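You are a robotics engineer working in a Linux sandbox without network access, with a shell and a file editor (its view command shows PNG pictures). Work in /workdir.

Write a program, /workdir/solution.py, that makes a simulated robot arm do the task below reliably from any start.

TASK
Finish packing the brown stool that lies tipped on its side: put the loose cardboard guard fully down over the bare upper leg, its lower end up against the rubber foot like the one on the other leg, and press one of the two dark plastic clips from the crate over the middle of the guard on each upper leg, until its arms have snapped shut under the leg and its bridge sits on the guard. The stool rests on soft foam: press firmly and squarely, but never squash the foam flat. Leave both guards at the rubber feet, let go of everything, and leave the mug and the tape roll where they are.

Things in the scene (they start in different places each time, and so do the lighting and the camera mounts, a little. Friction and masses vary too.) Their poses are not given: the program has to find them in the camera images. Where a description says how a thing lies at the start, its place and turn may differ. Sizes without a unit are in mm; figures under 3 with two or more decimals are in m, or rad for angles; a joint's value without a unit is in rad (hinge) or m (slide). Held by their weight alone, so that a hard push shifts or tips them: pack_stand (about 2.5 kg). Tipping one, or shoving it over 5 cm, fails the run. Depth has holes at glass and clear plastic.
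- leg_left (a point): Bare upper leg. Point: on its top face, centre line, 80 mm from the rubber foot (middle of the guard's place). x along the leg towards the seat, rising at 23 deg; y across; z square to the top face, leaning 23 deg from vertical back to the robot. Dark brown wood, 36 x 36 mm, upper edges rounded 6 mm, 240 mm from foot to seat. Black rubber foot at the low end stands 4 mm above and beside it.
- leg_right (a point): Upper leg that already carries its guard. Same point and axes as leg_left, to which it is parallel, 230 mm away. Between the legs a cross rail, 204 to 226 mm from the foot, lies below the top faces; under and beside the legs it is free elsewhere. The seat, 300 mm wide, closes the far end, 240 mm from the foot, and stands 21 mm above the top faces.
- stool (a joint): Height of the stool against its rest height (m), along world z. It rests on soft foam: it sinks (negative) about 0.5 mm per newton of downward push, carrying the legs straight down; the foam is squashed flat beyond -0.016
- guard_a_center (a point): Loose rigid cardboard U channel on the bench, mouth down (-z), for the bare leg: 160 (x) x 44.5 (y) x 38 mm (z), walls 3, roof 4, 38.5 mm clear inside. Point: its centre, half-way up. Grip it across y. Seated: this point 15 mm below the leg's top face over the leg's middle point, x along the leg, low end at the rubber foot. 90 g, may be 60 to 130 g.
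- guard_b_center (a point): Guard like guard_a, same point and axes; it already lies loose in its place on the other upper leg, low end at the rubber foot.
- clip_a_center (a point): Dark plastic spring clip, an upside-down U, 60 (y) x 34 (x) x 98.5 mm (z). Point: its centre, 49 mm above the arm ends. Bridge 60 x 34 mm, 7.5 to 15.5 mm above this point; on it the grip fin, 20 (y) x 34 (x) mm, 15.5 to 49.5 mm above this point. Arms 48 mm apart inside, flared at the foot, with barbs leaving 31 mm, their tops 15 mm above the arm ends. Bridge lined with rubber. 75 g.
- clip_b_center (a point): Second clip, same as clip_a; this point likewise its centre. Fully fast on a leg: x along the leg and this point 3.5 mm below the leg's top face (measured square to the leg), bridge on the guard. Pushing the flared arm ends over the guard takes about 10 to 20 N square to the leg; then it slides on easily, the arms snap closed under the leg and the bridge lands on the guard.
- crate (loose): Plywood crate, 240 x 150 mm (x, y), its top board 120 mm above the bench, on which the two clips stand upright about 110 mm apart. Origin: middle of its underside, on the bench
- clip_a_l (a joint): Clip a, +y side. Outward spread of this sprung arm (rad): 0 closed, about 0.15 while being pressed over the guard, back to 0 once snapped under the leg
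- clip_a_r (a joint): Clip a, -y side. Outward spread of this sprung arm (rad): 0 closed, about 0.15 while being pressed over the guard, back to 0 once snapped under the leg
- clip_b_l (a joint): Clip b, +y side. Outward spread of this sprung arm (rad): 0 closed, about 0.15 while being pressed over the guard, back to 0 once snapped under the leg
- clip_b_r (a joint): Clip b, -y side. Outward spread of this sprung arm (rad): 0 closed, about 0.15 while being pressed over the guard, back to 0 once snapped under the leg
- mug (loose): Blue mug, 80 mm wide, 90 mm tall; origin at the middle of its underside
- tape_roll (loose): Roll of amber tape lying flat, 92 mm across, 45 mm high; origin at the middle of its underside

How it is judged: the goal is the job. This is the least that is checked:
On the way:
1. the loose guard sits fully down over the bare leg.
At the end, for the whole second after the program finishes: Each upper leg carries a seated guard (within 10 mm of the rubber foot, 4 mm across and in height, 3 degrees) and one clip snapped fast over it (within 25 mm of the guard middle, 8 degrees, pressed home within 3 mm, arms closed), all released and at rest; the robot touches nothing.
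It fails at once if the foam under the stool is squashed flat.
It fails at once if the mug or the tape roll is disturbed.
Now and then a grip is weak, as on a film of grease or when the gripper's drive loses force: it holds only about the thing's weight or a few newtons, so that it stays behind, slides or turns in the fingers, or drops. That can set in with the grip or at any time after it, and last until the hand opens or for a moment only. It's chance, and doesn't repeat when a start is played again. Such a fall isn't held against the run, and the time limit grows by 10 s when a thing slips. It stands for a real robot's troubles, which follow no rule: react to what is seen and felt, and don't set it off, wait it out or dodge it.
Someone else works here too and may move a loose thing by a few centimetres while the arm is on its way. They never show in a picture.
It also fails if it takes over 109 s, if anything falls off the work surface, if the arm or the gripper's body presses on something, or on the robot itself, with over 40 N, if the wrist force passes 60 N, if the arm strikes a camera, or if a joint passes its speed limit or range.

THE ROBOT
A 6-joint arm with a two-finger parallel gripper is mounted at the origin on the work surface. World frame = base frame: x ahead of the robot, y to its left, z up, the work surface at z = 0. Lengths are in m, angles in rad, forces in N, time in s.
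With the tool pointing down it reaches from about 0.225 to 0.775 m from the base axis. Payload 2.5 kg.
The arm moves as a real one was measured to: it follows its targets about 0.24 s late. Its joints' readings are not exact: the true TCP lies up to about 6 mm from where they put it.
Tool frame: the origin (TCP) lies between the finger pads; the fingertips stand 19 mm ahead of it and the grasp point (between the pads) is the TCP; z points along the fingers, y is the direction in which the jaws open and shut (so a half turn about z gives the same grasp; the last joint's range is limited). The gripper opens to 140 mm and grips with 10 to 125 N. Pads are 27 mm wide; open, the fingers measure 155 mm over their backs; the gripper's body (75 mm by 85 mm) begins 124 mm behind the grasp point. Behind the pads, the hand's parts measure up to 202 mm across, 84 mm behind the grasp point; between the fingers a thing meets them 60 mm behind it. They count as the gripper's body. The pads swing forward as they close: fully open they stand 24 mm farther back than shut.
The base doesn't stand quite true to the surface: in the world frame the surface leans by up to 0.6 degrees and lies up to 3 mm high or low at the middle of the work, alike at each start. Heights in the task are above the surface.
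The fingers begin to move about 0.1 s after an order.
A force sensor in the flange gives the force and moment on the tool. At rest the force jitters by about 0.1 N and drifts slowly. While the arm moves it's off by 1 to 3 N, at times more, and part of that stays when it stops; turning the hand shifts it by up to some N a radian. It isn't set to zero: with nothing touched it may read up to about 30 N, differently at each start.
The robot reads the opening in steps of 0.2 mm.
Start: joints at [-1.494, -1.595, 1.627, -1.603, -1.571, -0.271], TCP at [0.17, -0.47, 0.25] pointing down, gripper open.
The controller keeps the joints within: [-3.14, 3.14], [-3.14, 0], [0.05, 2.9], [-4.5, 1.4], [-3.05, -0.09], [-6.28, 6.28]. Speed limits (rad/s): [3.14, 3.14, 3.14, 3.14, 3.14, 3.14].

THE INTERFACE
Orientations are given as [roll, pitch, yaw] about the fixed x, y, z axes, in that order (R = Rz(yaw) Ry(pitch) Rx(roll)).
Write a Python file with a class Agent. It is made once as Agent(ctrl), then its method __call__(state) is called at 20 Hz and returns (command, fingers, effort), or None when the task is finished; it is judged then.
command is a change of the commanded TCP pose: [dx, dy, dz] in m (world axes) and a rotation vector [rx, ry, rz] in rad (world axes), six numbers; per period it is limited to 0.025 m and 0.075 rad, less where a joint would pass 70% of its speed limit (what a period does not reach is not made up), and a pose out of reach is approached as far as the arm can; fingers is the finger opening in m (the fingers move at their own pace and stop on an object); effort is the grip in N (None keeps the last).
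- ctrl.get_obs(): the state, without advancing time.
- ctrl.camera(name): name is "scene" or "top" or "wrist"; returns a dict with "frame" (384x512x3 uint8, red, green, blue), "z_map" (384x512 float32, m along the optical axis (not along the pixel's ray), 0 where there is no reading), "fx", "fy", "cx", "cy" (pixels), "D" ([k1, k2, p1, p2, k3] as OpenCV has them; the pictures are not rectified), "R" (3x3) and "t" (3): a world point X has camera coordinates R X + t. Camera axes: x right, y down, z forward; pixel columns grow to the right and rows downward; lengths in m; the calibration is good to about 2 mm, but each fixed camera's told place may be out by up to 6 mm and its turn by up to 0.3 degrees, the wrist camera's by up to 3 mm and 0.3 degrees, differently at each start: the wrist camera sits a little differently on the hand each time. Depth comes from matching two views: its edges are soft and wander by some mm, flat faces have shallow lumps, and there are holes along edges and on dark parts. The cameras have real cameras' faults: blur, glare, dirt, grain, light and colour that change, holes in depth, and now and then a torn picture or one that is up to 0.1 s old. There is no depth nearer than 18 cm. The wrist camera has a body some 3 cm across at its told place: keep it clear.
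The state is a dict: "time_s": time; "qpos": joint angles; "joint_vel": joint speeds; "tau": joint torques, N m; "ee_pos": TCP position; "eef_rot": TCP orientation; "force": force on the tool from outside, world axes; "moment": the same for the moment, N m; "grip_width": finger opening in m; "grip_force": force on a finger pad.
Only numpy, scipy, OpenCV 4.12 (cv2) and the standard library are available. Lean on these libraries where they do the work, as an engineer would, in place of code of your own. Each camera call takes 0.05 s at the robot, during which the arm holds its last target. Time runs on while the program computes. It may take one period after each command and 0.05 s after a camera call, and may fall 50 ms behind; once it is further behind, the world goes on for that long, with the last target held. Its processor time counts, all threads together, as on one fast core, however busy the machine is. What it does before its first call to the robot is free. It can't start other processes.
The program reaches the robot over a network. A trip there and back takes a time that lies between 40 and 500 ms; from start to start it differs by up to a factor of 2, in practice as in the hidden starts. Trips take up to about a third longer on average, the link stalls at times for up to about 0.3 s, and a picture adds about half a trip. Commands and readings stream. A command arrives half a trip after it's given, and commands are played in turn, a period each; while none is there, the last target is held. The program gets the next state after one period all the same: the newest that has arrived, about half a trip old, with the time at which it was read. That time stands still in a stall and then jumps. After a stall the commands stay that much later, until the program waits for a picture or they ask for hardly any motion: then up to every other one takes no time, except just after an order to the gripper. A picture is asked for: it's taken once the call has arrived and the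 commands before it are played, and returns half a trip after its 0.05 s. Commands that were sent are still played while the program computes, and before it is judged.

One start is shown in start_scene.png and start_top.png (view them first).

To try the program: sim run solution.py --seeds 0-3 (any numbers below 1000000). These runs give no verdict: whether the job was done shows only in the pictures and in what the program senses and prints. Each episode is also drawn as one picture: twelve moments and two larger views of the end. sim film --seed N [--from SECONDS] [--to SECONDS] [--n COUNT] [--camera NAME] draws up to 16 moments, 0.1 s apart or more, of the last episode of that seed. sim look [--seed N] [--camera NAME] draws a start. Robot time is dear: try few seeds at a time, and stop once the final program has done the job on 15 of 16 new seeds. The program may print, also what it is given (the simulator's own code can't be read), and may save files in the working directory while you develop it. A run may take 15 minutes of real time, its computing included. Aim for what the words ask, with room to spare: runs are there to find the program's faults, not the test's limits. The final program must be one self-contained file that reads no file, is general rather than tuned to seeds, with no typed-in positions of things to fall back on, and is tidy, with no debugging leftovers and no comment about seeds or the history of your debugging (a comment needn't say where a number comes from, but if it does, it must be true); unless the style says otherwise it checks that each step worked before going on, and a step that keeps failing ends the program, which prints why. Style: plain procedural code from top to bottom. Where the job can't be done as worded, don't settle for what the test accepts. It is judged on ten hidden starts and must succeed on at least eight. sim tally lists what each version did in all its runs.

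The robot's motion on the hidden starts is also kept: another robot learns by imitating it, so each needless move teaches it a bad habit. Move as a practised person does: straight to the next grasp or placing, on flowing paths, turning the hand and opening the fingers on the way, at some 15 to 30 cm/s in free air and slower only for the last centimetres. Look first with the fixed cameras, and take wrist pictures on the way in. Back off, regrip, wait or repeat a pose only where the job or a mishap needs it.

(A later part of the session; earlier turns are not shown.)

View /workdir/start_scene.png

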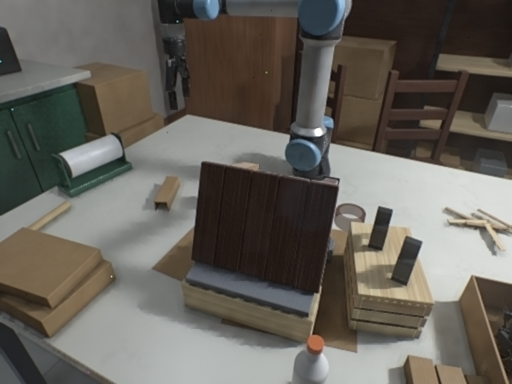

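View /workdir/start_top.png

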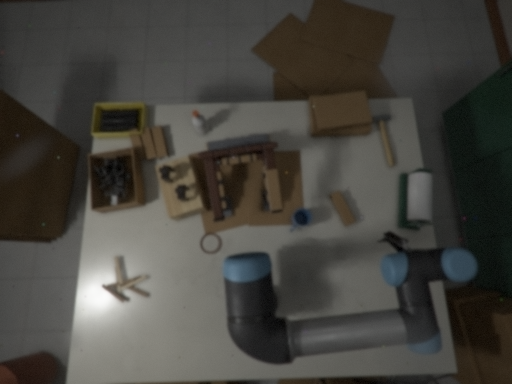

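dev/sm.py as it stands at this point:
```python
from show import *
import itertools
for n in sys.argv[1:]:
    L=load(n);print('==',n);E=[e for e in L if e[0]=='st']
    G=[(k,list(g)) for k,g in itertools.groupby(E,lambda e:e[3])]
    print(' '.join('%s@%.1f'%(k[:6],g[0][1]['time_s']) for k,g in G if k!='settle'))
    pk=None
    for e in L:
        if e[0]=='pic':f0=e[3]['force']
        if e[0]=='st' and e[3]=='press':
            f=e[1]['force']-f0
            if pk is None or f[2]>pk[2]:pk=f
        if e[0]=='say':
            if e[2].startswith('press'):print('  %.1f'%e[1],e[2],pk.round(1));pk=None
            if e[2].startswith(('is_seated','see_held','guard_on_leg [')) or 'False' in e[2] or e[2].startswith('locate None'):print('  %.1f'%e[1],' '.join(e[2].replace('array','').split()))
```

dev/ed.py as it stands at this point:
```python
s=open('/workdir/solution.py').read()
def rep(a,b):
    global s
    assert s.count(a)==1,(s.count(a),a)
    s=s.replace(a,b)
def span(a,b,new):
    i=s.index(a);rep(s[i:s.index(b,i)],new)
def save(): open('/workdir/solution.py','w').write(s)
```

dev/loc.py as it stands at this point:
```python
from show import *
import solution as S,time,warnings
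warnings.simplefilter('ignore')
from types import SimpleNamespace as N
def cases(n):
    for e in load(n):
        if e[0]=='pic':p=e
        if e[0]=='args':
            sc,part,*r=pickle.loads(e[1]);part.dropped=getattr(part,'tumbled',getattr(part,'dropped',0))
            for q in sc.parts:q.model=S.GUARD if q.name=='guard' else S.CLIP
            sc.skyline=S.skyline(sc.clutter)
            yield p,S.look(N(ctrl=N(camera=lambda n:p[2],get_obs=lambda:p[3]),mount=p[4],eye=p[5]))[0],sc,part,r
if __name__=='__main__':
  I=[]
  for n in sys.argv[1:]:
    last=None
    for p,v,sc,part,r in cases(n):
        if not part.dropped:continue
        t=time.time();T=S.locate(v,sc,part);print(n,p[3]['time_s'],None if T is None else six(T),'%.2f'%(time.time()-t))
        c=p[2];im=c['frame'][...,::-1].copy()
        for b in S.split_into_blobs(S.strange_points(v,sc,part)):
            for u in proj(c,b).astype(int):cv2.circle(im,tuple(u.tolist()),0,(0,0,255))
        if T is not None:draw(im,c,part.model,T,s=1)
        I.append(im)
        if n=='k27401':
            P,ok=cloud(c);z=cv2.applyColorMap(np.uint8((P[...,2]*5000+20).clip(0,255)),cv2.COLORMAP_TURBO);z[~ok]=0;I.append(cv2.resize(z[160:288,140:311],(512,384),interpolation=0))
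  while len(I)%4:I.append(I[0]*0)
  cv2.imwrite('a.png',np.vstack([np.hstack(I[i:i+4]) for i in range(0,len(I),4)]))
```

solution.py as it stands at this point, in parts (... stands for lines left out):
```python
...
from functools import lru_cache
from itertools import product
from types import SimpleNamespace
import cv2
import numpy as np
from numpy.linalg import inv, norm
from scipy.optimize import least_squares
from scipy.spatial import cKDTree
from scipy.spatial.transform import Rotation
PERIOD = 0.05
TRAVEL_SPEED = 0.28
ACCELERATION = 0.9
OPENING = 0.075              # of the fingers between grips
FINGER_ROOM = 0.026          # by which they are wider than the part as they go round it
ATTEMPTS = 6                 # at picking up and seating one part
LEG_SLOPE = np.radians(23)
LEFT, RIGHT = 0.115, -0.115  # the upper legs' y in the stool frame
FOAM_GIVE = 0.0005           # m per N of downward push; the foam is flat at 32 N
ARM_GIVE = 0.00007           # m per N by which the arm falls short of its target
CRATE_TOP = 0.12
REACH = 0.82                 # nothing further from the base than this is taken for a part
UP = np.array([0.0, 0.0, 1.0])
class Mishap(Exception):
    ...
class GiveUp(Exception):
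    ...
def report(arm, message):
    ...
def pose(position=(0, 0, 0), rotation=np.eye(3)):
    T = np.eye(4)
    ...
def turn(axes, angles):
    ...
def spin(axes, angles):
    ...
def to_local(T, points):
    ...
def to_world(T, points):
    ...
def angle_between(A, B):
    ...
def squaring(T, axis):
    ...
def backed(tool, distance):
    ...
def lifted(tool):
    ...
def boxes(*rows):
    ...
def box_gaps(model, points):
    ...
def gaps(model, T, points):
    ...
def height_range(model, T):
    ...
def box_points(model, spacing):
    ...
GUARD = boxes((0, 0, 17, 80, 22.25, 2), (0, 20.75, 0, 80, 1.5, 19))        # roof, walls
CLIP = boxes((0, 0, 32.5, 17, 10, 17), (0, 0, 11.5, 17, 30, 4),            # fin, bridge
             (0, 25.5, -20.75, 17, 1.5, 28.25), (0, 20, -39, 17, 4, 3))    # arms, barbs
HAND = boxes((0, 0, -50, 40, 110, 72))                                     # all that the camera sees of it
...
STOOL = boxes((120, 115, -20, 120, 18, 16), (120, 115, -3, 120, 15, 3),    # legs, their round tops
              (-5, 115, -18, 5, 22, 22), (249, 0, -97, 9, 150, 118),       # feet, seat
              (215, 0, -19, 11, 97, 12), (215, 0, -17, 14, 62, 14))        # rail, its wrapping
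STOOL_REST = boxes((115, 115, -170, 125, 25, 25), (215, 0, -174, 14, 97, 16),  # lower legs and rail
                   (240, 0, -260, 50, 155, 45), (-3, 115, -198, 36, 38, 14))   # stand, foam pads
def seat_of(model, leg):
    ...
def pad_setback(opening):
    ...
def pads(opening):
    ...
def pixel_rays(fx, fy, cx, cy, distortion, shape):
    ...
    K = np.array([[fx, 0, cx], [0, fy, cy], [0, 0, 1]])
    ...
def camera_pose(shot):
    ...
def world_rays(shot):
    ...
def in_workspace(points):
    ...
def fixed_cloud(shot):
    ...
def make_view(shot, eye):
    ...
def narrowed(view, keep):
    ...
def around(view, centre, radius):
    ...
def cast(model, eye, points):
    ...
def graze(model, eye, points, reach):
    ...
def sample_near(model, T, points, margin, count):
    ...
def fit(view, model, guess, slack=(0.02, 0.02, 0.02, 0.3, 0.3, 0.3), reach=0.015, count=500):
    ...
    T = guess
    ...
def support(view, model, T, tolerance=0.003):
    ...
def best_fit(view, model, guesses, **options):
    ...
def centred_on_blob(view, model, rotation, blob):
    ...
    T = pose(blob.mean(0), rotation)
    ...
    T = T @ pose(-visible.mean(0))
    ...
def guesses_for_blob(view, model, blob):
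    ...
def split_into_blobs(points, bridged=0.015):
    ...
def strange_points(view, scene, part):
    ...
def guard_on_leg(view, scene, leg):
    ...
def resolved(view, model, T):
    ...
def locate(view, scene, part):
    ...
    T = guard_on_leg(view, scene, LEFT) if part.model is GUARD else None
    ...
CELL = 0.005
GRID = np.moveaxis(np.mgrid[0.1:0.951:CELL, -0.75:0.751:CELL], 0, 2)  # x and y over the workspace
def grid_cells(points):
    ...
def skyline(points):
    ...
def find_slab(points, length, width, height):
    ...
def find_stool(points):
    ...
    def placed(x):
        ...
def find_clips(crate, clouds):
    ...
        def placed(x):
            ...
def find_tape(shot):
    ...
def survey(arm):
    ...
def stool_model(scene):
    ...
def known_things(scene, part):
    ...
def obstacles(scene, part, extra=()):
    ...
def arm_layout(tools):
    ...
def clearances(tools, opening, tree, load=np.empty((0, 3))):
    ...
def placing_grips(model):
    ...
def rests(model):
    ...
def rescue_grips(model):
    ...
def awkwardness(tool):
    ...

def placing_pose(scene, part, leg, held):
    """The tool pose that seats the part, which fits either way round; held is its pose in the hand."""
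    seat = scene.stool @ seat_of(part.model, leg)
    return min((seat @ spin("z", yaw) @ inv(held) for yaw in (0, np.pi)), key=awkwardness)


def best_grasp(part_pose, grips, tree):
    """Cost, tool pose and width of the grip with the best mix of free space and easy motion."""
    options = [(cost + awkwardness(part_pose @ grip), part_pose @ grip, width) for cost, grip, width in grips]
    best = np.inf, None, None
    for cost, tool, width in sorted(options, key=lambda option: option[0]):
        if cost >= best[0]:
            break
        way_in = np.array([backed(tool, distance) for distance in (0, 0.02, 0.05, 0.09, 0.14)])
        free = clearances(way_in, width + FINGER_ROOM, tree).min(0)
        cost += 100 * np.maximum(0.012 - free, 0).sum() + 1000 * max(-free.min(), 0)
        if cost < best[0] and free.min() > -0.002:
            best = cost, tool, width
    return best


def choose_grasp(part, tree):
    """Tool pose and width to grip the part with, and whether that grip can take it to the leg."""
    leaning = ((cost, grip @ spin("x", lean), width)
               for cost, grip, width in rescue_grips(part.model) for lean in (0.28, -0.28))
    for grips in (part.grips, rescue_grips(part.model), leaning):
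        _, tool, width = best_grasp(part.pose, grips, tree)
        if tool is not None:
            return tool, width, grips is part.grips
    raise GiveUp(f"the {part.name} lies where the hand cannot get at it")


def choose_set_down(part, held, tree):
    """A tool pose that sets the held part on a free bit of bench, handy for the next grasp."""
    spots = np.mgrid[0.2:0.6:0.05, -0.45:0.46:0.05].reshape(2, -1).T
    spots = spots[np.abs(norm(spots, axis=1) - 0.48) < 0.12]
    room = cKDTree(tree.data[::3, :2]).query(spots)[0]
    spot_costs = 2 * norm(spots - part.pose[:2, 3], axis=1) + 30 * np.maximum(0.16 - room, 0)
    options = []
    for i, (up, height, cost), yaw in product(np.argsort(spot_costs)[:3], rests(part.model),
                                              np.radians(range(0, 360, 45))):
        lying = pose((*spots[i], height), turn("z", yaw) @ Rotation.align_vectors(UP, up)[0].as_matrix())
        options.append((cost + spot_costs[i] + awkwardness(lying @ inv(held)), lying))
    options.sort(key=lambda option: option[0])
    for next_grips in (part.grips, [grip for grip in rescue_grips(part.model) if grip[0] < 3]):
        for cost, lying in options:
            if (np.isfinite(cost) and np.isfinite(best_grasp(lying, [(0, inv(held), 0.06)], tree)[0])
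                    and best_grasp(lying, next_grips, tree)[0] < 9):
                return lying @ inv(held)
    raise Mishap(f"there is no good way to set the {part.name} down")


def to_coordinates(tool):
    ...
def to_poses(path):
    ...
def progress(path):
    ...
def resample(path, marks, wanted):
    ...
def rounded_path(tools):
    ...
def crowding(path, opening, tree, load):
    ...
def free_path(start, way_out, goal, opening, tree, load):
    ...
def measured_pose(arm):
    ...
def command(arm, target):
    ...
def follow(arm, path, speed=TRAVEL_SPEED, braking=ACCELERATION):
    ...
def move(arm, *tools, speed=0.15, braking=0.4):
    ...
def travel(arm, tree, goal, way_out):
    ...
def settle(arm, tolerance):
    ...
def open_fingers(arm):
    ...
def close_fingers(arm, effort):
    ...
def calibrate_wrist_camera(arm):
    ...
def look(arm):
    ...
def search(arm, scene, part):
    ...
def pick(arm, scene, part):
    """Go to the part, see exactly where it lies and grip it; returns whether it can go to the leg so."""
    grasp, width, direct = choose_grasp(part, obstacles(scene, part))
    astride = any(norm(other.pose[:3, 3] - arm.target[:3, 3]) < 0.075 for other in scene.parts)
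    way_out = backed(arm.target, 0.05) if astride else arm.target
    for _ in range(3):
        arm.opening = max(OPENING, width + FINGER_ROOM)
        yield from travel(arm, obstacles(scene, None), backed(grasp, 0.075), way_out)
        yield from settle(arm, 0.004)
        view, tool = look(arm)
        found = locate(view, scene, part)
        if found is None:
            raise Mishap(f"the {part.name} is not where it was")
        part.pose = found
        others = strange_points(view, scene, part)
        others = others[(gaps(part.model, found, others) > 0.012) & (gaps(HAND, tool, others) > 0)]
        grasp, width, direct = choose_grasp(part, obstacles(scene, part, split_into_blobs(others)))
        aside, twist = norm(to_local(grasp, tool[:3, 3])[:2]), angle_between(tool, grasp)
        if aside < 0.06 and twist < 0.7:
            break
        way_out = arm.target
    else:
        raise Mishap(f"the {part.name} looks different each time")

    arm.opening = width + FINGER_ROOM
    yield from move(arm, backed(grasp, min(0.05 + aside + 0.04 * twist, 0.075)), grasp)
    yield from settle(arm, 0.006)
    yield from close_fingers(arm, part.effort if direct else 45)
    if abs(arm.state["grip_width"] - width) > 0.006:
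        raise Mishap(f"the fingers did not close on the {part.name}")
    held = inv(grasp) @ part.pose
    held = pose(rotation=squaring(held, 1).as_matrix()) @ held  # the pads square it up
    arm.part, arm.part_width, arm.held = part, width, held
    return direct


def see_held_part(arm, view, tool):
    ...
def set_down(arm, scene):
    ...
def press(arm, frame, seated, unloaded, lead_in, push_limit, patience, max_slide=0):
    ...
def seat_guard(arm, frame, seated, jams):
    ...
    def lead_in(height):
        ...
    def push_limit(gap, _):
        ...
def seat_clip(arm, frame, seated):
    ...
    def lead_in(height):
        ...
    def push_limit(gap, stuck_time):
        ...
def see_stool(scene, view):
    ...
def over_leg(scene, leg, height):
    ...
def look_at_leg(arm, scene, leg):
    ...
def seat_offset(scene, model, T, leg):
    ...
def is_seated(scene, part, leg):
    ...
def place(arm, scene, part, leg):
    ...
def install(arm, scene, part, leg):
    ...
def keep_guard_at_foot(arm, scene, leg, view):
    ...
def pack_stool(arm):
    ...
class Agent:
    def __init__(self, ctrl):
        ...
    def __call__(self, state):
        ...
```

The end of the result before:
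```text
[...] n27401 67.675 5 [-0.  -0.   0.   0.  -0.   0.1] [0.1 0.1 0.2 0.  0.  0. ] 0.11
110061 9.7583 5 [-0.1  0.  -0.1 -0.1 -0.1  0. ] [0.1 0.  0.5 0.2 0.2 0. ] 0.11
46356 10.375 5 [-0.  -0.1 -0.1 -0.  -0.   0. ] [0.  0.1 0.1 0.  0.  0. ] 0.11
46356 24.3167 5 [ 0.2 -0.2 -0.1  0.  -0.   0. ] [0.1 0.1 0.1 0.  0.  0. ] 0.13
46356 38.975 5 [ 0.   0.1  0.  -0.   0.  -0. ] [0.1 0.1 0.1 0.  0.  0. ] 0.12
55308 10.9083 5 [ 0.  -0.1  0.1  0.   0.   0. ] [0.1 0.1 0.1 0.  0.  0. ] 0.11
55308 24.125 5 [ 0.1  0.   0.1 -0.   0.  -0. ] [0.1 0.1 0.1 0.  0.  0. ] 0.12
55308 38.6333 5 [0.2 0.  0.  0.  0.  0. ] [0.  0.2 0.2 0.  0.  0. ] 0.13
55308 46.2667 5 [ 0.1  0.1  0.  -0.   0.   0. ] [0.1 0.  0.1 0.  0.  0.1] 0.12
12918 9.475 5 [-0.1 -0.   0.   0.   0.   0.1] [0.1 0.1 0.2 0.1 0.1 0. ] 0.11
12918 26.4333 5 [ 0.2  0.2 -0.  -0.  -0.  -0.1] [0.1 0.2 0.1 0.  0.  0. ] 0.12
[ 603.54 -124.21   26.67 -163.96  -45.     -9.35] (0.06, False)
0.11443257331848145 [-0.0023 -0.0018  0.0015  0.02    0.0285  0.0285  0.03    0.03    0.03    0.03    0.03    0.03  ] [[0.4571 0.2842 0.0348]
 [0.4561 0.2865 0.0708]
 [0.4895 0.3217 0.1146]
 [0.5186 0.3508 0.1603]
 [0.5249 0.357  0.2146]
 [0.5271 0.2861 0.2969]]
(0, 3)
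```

```bash
cd /workdir; (cat dev/wrap.py; cat <<'E'
sg=S.seat_guard
def short(arm,frame,seated,j):
    D=S.pose(frame[:3,0]*.011);return (yield from sg(arm,D@frame,D@seated,j))
S.seat_guard=short
iss=S.is_seated
S.is_seated=lambda sc,p,leg: iss(sc,p,leg) or (p.name=='guard' and p.pose[2,3]>.18)
E
) > dev/short.py; sim run dev/short.py --seeds 4; sim run dev/wrap.py --seeds 30-37 | tee dev/out.txt | grep -v -e drawn; cd dev; python3 sm.py 9179 | grep guard_on; python3 sm.py $(awk '/log /{print $2}' out.txt) | grep -v see_held | cut -c1-290
```

```text
seed 4: ran (44.77 s, 1.57 s of it while the program computed)
  peaks (forces smoothed over 0.04 s; joint_speed as a share of its limit): {'wrist_N': 15.33, 'joint_speed': 0.42}
  printed:
    log 9179
    The stool is packed.
seed 4 drawn, picture: /workdir/pics/film_47_4.png
1 run
seed 30: ran (44.06 s, 1.5 s of it while the program computed)
  peaks (forces smoothed over 0.04 s; joint_speed as a share of its limit): {'wrist_N': 15.96, 'joint_speed': 0.51}
  printed:
    log 46074
    The stool is packed.
seed 31: ran (41.64 s, 1.5 s of it while the program computed)
  peaks (forces smoothed over 0.04 s; joint_speed as a share of its limit): {'wrist_N': 17.17, 'joint_speed': 0.5}; upsets: ['guard_a was moved 18 mm at 4.6 s']
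  printed:
    log 24222
    The stool is packed.
seed 32: ran (40.79 s, 1.5 s of it while the program computed)
  peaks (forces smoothed over 0.04 s; joint_speed as a share of its limit): {'wrist_N': 16.91, 'joint_speed': 0.42}
  printed:
    log 12775
    The stool is packed.
seed 33: ran (51.28 s, 1.65 s of it while the program computed)
  peaks (forces smoothed over 0.04 s; joint_speed as a share of its limit): {'wrist_N': 16.31, 'joint_speed': 0.54}; upsets: ['guard_a was moved 18 mm at 4.9 s']
  printed:
    log 4092
       weak True 40.125 travel 10.5 [ 460.2 -332.7  206.1]
       weak False 40.525 travel 83.9 [ 460.1 -332.6  211.3]
    The stool is packed.
seed 34: ran (44.68 s, 1.53 s of it while the program computed)
  peaks (forces smoothed over 0.04 s; joint_speed as a share of its limit): {'wrist_N': 14.34, 'joint_speed': 0.37}
  printed:
    log 30132
       weak True 21.5 settle 26.1 [570.7 -28.9 339.5]
       weak False 27.2833 open_fingers 16.5 [ 624.  -102.3  254.1]
    The stool is packed.
seed 35: ran (44.84 s, 1.58 s of it while the program computed)
  peaks (forces smoothed over 0.04 s; joint_speed as a share of its limit): {'wrist_N': 13.73, 'joint_speed': 0.53}; upsets: ['guard_a was moved 22 mm at 2.0 s']
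  printed:
    log 2636
    The stool is packed.
seed 36: ran (48.6 s, 1.52 s of it while the program computed)
  peaks (forces smoothed over 0.04 s; joint_speed as a share of its limit): {'wrist_N': 13.97, 'joint_speed': 0.46}
  printed:
    log 3626
    The stool is packed.
seed 37: ran (41.42 s, 1.49 s of it while the program computed)
  peaks (forces smoothed over 0.04 s; joint_speed as a share of its limit): {'wrist_N': 13.7, 'joint_speed': 0.33}
  printed:
    log 46537
    The stool is packed.
8 run
  15.4 guard_on_leg [ 79.1 115.8 -15.4 0. -0.1 0. ] cpu 0.03
  28.7 guard_on_leg [ 79.7 116.1 -15.6 0. -0.1 -0. ] cpu 0.02
  42.4 guard_on_leg [ 79.9 -114.6 -15.4 0.1 -0.1 -0.1] cpu 0.03
== 46074
travel@0.0 move@4.3 close_@6.0 travel@6.5 move@9.3 press@10.5 seat_g@13.1 open_f@13.8 travel@14.2 move@16.9 close_@18.4 travel@19.0 move@21.9 press@23.0 open_f@26.8 travel@27.4 move@30.8 close_@32.4 travel@32.9 move@35.5 press@36.5 open_f@40.7 move@41.2 @42.6
  13.1 press -> True [-3.3  0.5  3.7]
  14.6 guard_on_leg [ 80.1 115.2 -15.6 -0. -0.2 -0. ] cpu 0.03
  14.6 is_seated (np.True_, ([ 0.1, 0.2, -0.6, -0. , -0.2, -0. ])) cpu 0.00
  14.6 is_seated (np.True_, ([ 0.1, 0.2, -0.6, -0. , -0.2, -0. ])) cpu 0.00
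  26.8 press -> True [-4.4 -3.1 16.3]
  27.7 is_seated (np.True_, ([-0.6, -0.5, -1.2, -0.9, 0.3, -0.4])) cpu 0.00
  27.7 is_seated (np.True_, ([-0.6, -0.5, -1.2, -0.9, 0.3, -0.4])) cpu 0.00
  27.7 guard_on_leg [ 79.9 -115.3 -15.8 0. -0.1 -0.1] cpu 0.03
  40.7 press -> True [-0.7  0.2 17. ]
  41.6 is_seated (np.True_, ([-0.8, 0.1, -1.2, -0.6, -0.2, -0.4])) cpu 0.00
  41.6 is_seated (np.True_, ([-0.8, 0.1, -1.2, -0.6, -0.2, -0.4])) cpu 0.00
  41.6 guard_on_leg [ 79.8 116. -15.9 0. -0.1 -0. ] cpu 0.03
== 24222
travel@0.0 move@5.4 close_@7.0 travel@7.5 move@10.2 press@11.2 seat_g@13.6 open_f@14.2 travel@14.7 move@17.5 close_@18.9 travel@19.4 move@21.9 press@22.9 open_f@26.3 travel@26.9 move@29.8 close_@31.3 travel@31.8 move@33.9 press@34.9 open_f@38.5 move@39.0 @40.2
  13.6 press -> True [-2.3 -0.9  3.5]
  15.0 guard_on_leg [ 79.4 114.7 -15.4 0.1 -0.1 -0. ] cpu 0.03
  15.0 is_seated (np.True_, ([-0.6, -0.3, -0.4, 0.1, -0.1, -0. ])) cpu 0.00
  15.0 is_seated (np.True_, ([-0.6, -0.3, -0.4, 0.1, -0.1, -0. ])) cpu 0.00
  26.3 press -> True [-4.8  1.5 17.1]
  27.1 is_seated (np.True_, ([-0. , -0.2, -0.8, -0.6, 0.2, -0.4])) cpu 0.00
  27.1 is_seated (np.True_, ([-0. , -0.2, -0.8, -0.6, 0.2, -0.4])) cpu 0.00
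  27.1 guard_on_leg [ 80.7 115.6 -15.7 0. -0.1 0.1] cpu 0.02
  38.5 press -> True [-5.2  2.2 16.8]
  39.2 is_seated (np.True_, ([-0.1, -0.4, -1. , -0.5, 0.2, -0.4])) cpu 0.00
  39.2 is_seated (np.True_, ([-0.1, -0.4, -1. , -0.5, 0.2, -0.4])) cpu 0.00
  39.2 guard_on_leg [ 80. -113.7 -15.7 0. -0. -0.1] cpu 0.03
== 12775
travel@0.0 move@4.0 close_@5.5 travel@6.0 move@10.0 press@11.2 seat_g@13.4 open_f@14.1 travel@14.5 move@16.6 close_@18.1 travel@18.6 move@21.0 press@22.0 open_f@25.4 travel@25.9 move@29.0 close_@30.5 travel@31.0 move@33.1 press@34.1 open_f@37.7 move@38.1 @39.4
  13.4 press -> True [-3.8  0.3  3.9]
  14.7 guard_on_leg [ 79.7 115.1 -15.9 -0. -0.2 -0. ] cpu 0.03
  14.7 is_seated (np.True_, ([-0.3, 0.1, -0.9, -0. , -0.2, -0. ])) cpu 0.00
  14.7 is_seated (np.True_, ([-0.3, 0.1, -0.9, -0. , -0.2, -0. ])) cpu 0.00
  25.4 press -> True [-3.9 -1.1 17.5]
  26.1 is_seated (np.True_, ([ 0.6, -0.2, -1.1, -0.6, 0.2, -0.8])) cpu 0.00
  26.1 is_seated (np.True_, ([ 0.6, -0.2, -1.1, -0.6, 0.2, -0.8])) cpu 0.00
  26.1 guard_on_leg [ 80.9 -114.3 -15.9 0. -0.2 -0.2] cpu 0.03
  37.7 press -> True [-7.3  0.6 21.6]
  38.4 is_seated (np.True_, ([-1.6, -0. , -0.9, -0.7, -0.3, -2.1])) cpu 0.00
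  38.4 is_seated (np.True_, ([-1.6, -0. , -0.9, -0.7, -0.3, -2.1])) cpu 0.00
  38.4 guard_on_leg [ 79.1 115.3 -15.6 0. -0. 0.1] cpu 0.02
== 4092
travel@0.0 travel@5.8 move@9.7 close_@11.4 travel@11.9 move@14.8 press@16.0 seat_g@18.7 open_f@19.4 travel@19.9 move@23.1 close_@24.8 travel@25.4 move@28.4 press@29.5 open_f@33.8 travel@34.4 move@37.8 close_@39.4 travel@40.0 move@42.4 press@43.5 open_f@47.9 move@48.5 @49.8
  18.7 press -> True [-3.6 -1.2  4. ]
  20.3 guard_on_leg [ 79.2 114.6 -15.4 0. -0.1 0.1] cpu 0.03
  20.3 is_seated (np.True_, ([-0.8, -0.4, -0.4, 0. , -0.1, 0.1])) cpu 0.00
  20.3 is_seated (np.True_, ([-0.8, -0.4, -0.4, 0. , -0.1, 0.1])) cpu 0.00
  33.8 press -> True [-1.   1.2 17. ]
  34.8 is_seated (np.True_, ([ -1.9, -0. , -0.4, 0.5, -0.4, 178.4])) cpu 0.00
  34.8 is_seated (np.True_, ([ -1.9, -0. , -0.4, 0.5, -0.4, 178.4])) cpu 0.00
  34.8 guard_on_leg [ 79.7 114.5 -15.3 0.1 -0.1 0.1] cpu 0.03
  47.9 press -> True [-4.2  0.  17.6]
  48.8 is_seated (np.True_, ([ -0.9, -0.6, -0.4, 0.3, 0. , 179.2])) cpu 0.00
  48.8 is_seated (np.True_, ([ -0.9, -0.6, -0.4, 0.3, 0. , 179.2])) cpu 0.00
  48.8 guard_on_leg [ 79.2 -113.8 -15.2 0.1 -0.2 -0.4] cpu 0.02
== 30132
travel@0.0 move@4.0 close_@5.6 travel@6.2 move@9.4 press@10.6 seat_g@13.2 open_f@14.0 travel@14.5 move@17.1 close_@18.8 travel@19.3 move@22.1 press@23.2 open_f@27.2 travel@27.8 move@31.5 close_@33.1 travel@33.6 move@36.1 press@37.2 open_f@41.2 move@41.8 @43.1
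  13.2 press -> True [-5.1  1.1  3.2]
  14.9 guard_on_leg [ 79.5 115. -15.3 0. -0.2 0.1] cpu 0.03
  14.9 is_seated (np.True_, ([-0.5, 0. , -0.3, 0. , -0.2, 0.1])) cpu 0.00
  14.9 is_seated (np.True_, ([-0.5, 0. , -0.3, 0. , -0.2, 0.1])) cpu 0.00
  27.2 press -> True [-6.6  0.8 14.7]
  28.2 is_seated (np.True_, ([-1.4, -0.3, -0.6, -0.6, 0.3, -0.3])) cpu 0.00
  28.2 is_seated (np.True_, ([-1.4, -0.3, -0.6, -0.6, 0.3, -0.3])) cpu 0.00
  28.2 guard_on_leg [ 79.4 -113.3 -15.4 0. -0.1 -0.4] cpu 0.03
  41.2 press -> True [-4.9  0.4 15.4]
  42.2 is_seated (np.True_, ([-0.1, 0.2, -0.6, -0.9, 0.1, -0.1])) cpu 0.00
  42.2 is_seated (np.True_, ([-0.1, 0.2, -0.6, -0.9, 0.1, -0.1])) cpu 0.00
  42.2 guard_on_leg [ 79.7 115.9 -15.3 0.1 -0. 0. ] cpu 0.03
== 2636
travel@0.0 move@3.6 close_@5.2 travel@5.7 move@9.1 press@10.2 seat_g@12.5 open_f@13.1 travel@13.5 travel@16.5 move@20.0 close_@21.4 travel@21.9 move@24.9 press@25.9 open_f@29.0 travel@29.6 move@32.9 close_@34.4 travel@34.9 move@37.6 press@38.5 open_f@41.7 move@42.2 @43.4
  12.5 press -> True [-2.1  0.5  3.6]
  13.8 guard_on_leg [ 79.9 115.2 -15.5 0. -0.2 0.2] cpu 0.03
  13.8 is_seated (np.True_, ([-0.1, 0.2, -0.5, 0. , -0.2, 0.2])) cpu 0.00
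  13.8 is_seated (np.True_, ([-0.1, 0.2, -0.5, 0. , -0.2, 0.2])) cpu 0.00
  29.0 press -> True [-7.  -0.1 13.5]
  29.8 is_seated (np.True_, ([ 2.5, -0.1, -0.8, -0.1, -0.2, -0.2])) cpu 0.00
  29.8 is_seated (np.True_, ([ 2.5, -0.1, -0.8, -0.1, -0.2, -0.2])) cpu 0.00
  29.8 guard_on_leg [ 79.6 -114.2 -15.6 0. -0.1 -0.1] cpu 0.02
  41.7 press -> True [-4.5 -0.3 13.3]
  42.5 is_seated (np.True_, ([ 2.8, -0. , -0.6, 0.3, -0.2, 179.4])) cpu 0.00
  42.5 is_seated (np.True_, ([ 2.8, -0. , -0.6, 0.3, -0.2, 179.4])) cpu 0.00
  42.5 guard_on_leg [ 81.2 115.8 -15.5 0. -0.1 0.1] cpu 0.02
== 3626
travel@0.0 move@5.9 close_@7.7 travel@8.3 move@10.8 press@11.9 seat_g@14.7 open_f@15.5 travel@16.0 move@19.4 close_@21.1 travel@21.7 move@25.1 press@26.2 open_f@30.7 travel@31.3 move@35.3 close_@36.9 travel@37.4 move@40.4 press@41.5 open_f@45.2 move@45.8 @47.1
  14.7 press -> True [-2.9 -0.2  4.3]
  16.4 guard_on_leg [ 78.5 115.4 -15.2 0.1 -0.1 0.2] cpu 0.03
  16.4 is_seated (np.True_, ([-1.5, 0.4, -0.2, 0.1, -0.1, 0.2])) cpu 0.00
  16.4 is_seated (np.True_, ([-1.5, 0.4, -0.2, 0.1, -0.1, 0.2])) cpu 0.00
  30.7 press -> True [-2.9 -0.7 14.7]
  31.7 is_seated (np.True_, ([ -0.8, -0.3, -0.7, 0.9, 0.1, 179.8])) cpu 0.00
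  31.7 is_seated (np.True_, ([ -0.8, -0.3, -0.7, 0.9, 0.1, 179.8])) cpu 0.00
  31.7 guard_on_leg [ 79.2 115.5 -15.5 -0. -0.1 0.1] cpu 0.03
  45.2 press -> True [-4.2  0.6 11.4]
  46.1 is_seated (np.True_, ([ 3.5, -0.3, -0.8, -0.1, 0.5, -0.2])) cpu 0.00
  46.1 is_seated (np.True_, ([ 3.5, -0.3, -0.8, -0.1, 0.5, -0.2])) cpu 0.00
  46.1 guard_on_leg [ 79.9 -114.4 -15.6 0. -0.2 -0.1] cpu 0.03
== 46537
travel@0.0 move@3.2 close_@4.8 travel@5.3 move@8.7 press@9.8 seat_g@12.0 open_f@12.7 travel@13.1 move@15.7 close_@17.2 travel@17.7 move@20.9 press@21.9 open_f@25.2 travel@25.7 move@29.4 close_@30.9 travel@31.4 move@34.1 press@35.1 open_f@38.2 move@38.8 @40.0
  12.0 press -> True [-2.7  1.   3.5]
  13.3 guard_on_leg [ 80. 114.7 -15.4 0.1 -0.3 0.1] cpu 0.03
  13.3 is_seated (np.True_, ([-0. , -0.3, -0.4, 0.1, -0.3, 0.1])) cpu 0.00
  13.3 is_seated (np.True_, ([-0. , -0.3, -0.4, 0.1, -0.3, 0.1])) cpu 0.00
  25.2 press -> True [-5.2  1.3 19.5]
  26.0 is_seated (np.True_, ([ 1.8, -0.4, -0.7, -0.3, 0.3, 0.4])) cpu 0.00
  26.0 is_seated (np.True_, ([ 1.8, -0.4, -0.7, -0.3, 0.3, 0.4])) cpu 0.00
  26.0 guard_on_leg [ 80.5 -113.6 -15.6 0. -0.2 -0.3] cpu 0.02
  38.2 press -> True [-5.3  0.7 13.3]
  39.0 is_seated (np.True_, ([ 2.9, 0.1, -0.5, -0.6, 0.3, -0.6])) cpu 0.00
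  39.0 is_seated (np.True_, ([ 2.9, 0.1, -0.5, -0.6, 0.3, -0.6])) cpu 0.00
  39.0 guard_on_leg [ 79.1 115.5 -15.6 -0. -0.1 0.2] cpu 0.03
```

```bash
cd /workdir/dev; python3 show.py 4092 s 0 11 | cut -c1-140; python3 show.py 2636 s 14 21 | cut -c1-140; python3 - <<'E'
from ed import *
span('def best_grasp','    best = np.inf, None, None','''def best_grasp(part_pose, grips, tree, hand):
    """Cost, tool pose and width of the grip with the best mix of free space and easy motion from hand."""
    options, angles_now = [], to_coordinates(hand)[3:]
    for cost, grip, width in grips:
        tool = part_pose @ grip
        cost += awkwardness(tool)
        if np.isfinite(cost):
            options.append((cost + 0.3 * norm(to_coordinates(tool)[3:] - angles_now), tool, width))
''')
rep('def choose_grasp(part, tree):','def choose_grasp(part, tree, hand):')
rep('best_grasp(part.pose, grips, tree)','best_grasp(part.pose, grips, tree, hand)')
span('            if (np.isfinite(cost) and np.isfinite(best','    raise Mishap(f"there is no good','''            tool = lying @ inv(held)
            if (np.isfinite(cost) and np.isfinite(best_grasp(lying, [(0, inv(held), 0.06)], tree, tool)[0])
                    and best_grasp(lying, next_grips, tree, tool)[0] < 10):
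                return tool
''')
rep('choose_grasp(part, obstacles(scene, part))','choose_grasp(part, obstacles(scene, part), arm.target)')
rep('''        grasp, width, direct = choose_grasp(part, obstacles(scene, part, split_into_blobs(others)))
''','''        grasp, width, direct = choose_grasp(part, obstacles(scene, part, split_into_blobs(others)), tool)
''')
rep('''        aside, twist = norm(to_local(grasp, tool[:3, 3])[:2]), angle_between(tool, grasp)
''','''        aside = norm(to_local(grasp, tool[:3, 3])[:2])
        twist = norm((to_coordinates(grasp) - to_coordinates(arm.target))[3:])
''')
save()
E
cat > paths.py <<'E'
from loc import *
I=[]
for n in sys.argv[1:]:
    L=load(n);sc=next(cases(n))[2];P=np.array([e[1]['ee_pos'] for e in L if e[0]=='st']);O=S.obstacles(sc,None).data[::2]
    im=np.full((300,660,3),255,np.uint8);f=lambda p:np.int32(np.c_[(.55-p[:,1])*600,290-p[:,2]*600])
    for u in f(O[(O[:,0]<.72)&(O[:,0]>.25)]):cv2.circle(im,tuple(u.tolist()),1,(190,190,190))
    for i,u in enumerate(f(P)):cv2.circle(im,tuple(u.tolist()),2,cv2.applyColorMap(np.uint8([[255*i/len(P)]]),cv2.COLORMAP_TURBO)[0,0].tolist(),-1)
    I.append(im)
cv2.imwrite('a.png',np.vstack([np.hstack(I[i:i+2]) for i in range(0,len(I),2)]))
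E
python3 paths.py $(awk '/log /{print $2}' out.txt); cd ..; sim run dev/short.py --seeds 7; python3 dev/sm.py 46356 | grep guard_on; sim run dev/drop.py --seeds 40-45 | grep -v -e 'weak False' -e drawn
```

View /workdir/dev/a.png

```text
6.19 guard_on_leg None cpu 0.00
6.19 locate (([542.8, 428.4, 19. ,  0. ,  0. , 90.5]), ([525., 425., 19.,  0.,  0., 90.])) cpu 0.10
10.05 guard_on_leg None cpu 0.00
10.05 locate (([542.9, 427.9, 19. ,  0. ,  0. , 90.5]), ([542.8, 428.4, 19. ,  0. ,  0. , 90.5])) cpu 0.11
16.77 locate (([505.4, 234.8, 168.6,  0. ,  0. , 89.6]), ([506.5, 230.3, 169. ,  0. ,  0. , 91.1])) cpu 0.04
20.23 locate (([505.5, 236.5, 168.4,  0. ,  0. , 89.9]), ([505.4, 234.8, 168.6,  0. ,  0. , 89.6])) cpu 0.04
seed 7: ran (47.56 s, 1.51 s of it while the program computed)
  peaks (forces smoothed over 0.04 s; joint_speed as a share of its limit): {'wrist_N': 17.82, 'joint_speed': 0.4}
  printed:
    log 46356
    The stool is packed.
seed 7 drawn, picture: /workdir/pics/film_56_7.png
1 run
  15.7 guard_on_leg [ 79.3 114.6 -15.2 0.1 -0.2 -0.2] cpu 0.03
  30.3 guard_on_leg [ 79.7 115.9 -15.4 0. -0.1 0.2] cpu 0.02
  45.1 guard_on_leg [ 80.1 -113.9 -15.5 0.1 -0.2 -0.2] cpu 0.02
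seed 40: ran (23.09 s, 1.32 s of it while the program computed)
  peaks (forces smoothed over 0.04 s; joint_speed as a share of its limit): {'wrist_N': 6.48, 'joint_speed': 0.45}
  printed:
    log 12604
    drop guard 14
       weak True 7.1083 travel 0.0 [ 465.4 -307.8  149.2]
    7.4 s: the guard slipped out of the fingers
    Stopped: test over, RECOVERED
seed 41: ran (48.84 s, 1.84 s of it while the program computed)
  peaks (forces smoothed over 0.04 s; joint_speed as a share of its limit): {'wrist_N': 23.74, 'joint_speed': 0.49}; upsets: ['guard_a was moved 15 mm at 3.8 s']
  printed:
    log 20757
    drop clip 18
       weak True 20.275 travel 0.0 [ 474.1 -229.9  307.5]
    20.6 s: the clip slipped out of the fingers
    25.6 s: the clip needs a new grip
    Stopped: test over, RECOVERED
seed 42: ran (29.57 s, 1.64 s of it while the program computed)
  peaks (forces smoothed over 0.04 s; joint_speed as a share of its limit): {'wrist_N': 7.43, 'joint_speed': 0.31}
  printed:
    log 35118
    drop guard 33
       weak True 7.4583 travel 0.0 [ 466.3 -292.   325.2]
    7.8 s: the guard slipped out of the fingers
       weak True 18.7583 travel 23.8 [ 448.2 -126.8  327. ]
    Stopped: test over, RECOVERED
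seed 43: ran (39.93 s, 1.48 s of it while the program computed)
  peaks (forces smoothed over 0.04 s; joint_speed as a share of its limit): {'wrist_N': 13.37, 'joint_speed': 0.43}
  printed:
    log 32511
    drop clip 14
       weak True 18.15 travel 0.0 [505.3 221.6 315.3]
    18.5 s: the clip slipped out of the fingers
    Stopped: test over, RECOVERED
seed 44: ran (49.84 s, 2.38 s of it while the program computed)
  peaks (forces smoothed over 0.04 s; joint_speed as a share of its limit): {'wrist_N': 29.57, 'joint_speed': 0.55}
  printed:
    log 11887
    drop clip 32
       weak True 20.5917 travel 0.0 [458.2 114.8 380.3]
    20.9 s: the clip slipped out of the fingers
    29.2 s: the clip needs a new grip
    Stopped: test over, RECOVERED
seed 45: ran (45.12 s, 4.26 s of it while the program computed)
  peaks (forces smoothed over 0.04 s; joint_speed as a share of its limit): {'wrist_N': 7.67, 'joint_speed': 0.39}
  printed:
    log 42095
    drop clip 28
       weak True 20.5667 travel 0.0 [566.  -58.3 343.4]
    20.9 s: the clip slipped out of the fingers
    26.3 s: the clip needs a new grip
    26.3 s: there is no good way to set the clip down
    30.4 s: the clip needs a new grip
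    30.4 s: there is no good way to set the clip down
    34.5 s: the clip needs a new grip
    34.5 s: there is no good way to set the clip down
    38.8 s: the clip needs a new grip
    38.8 s: there is no good way to set the clip down
    42.7 s: the clip needs a new grip
    42.7 s: there is no good way to set the clip down
    Stopped: the clip could not be seated in 6 attempts
6 run
```

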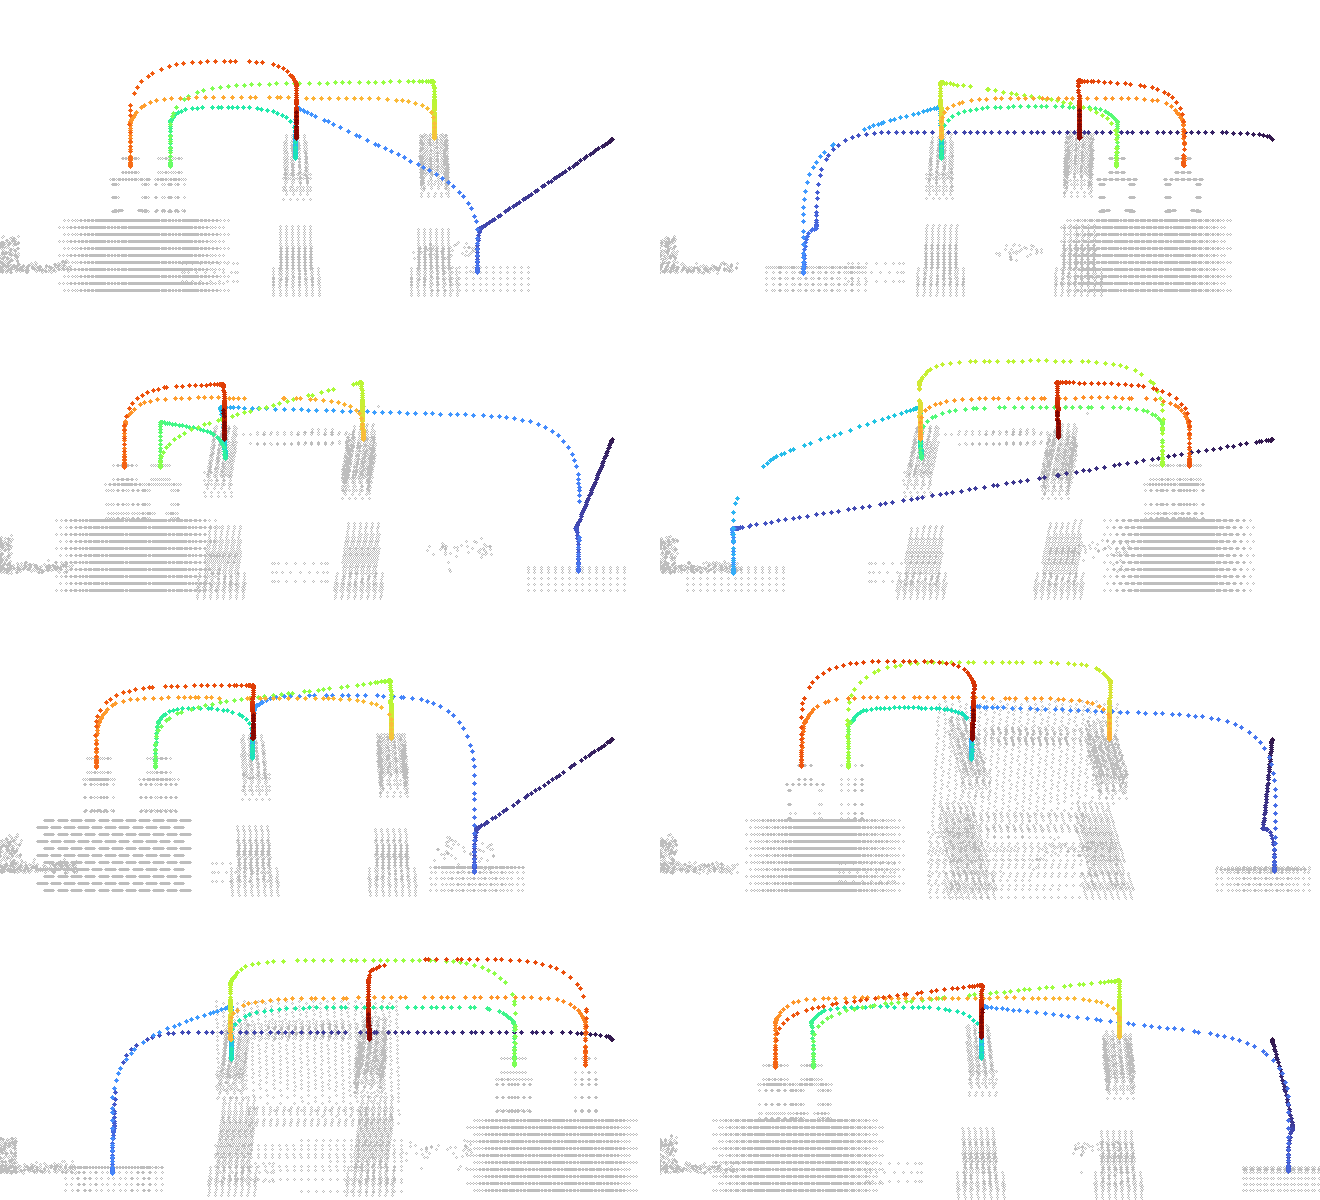

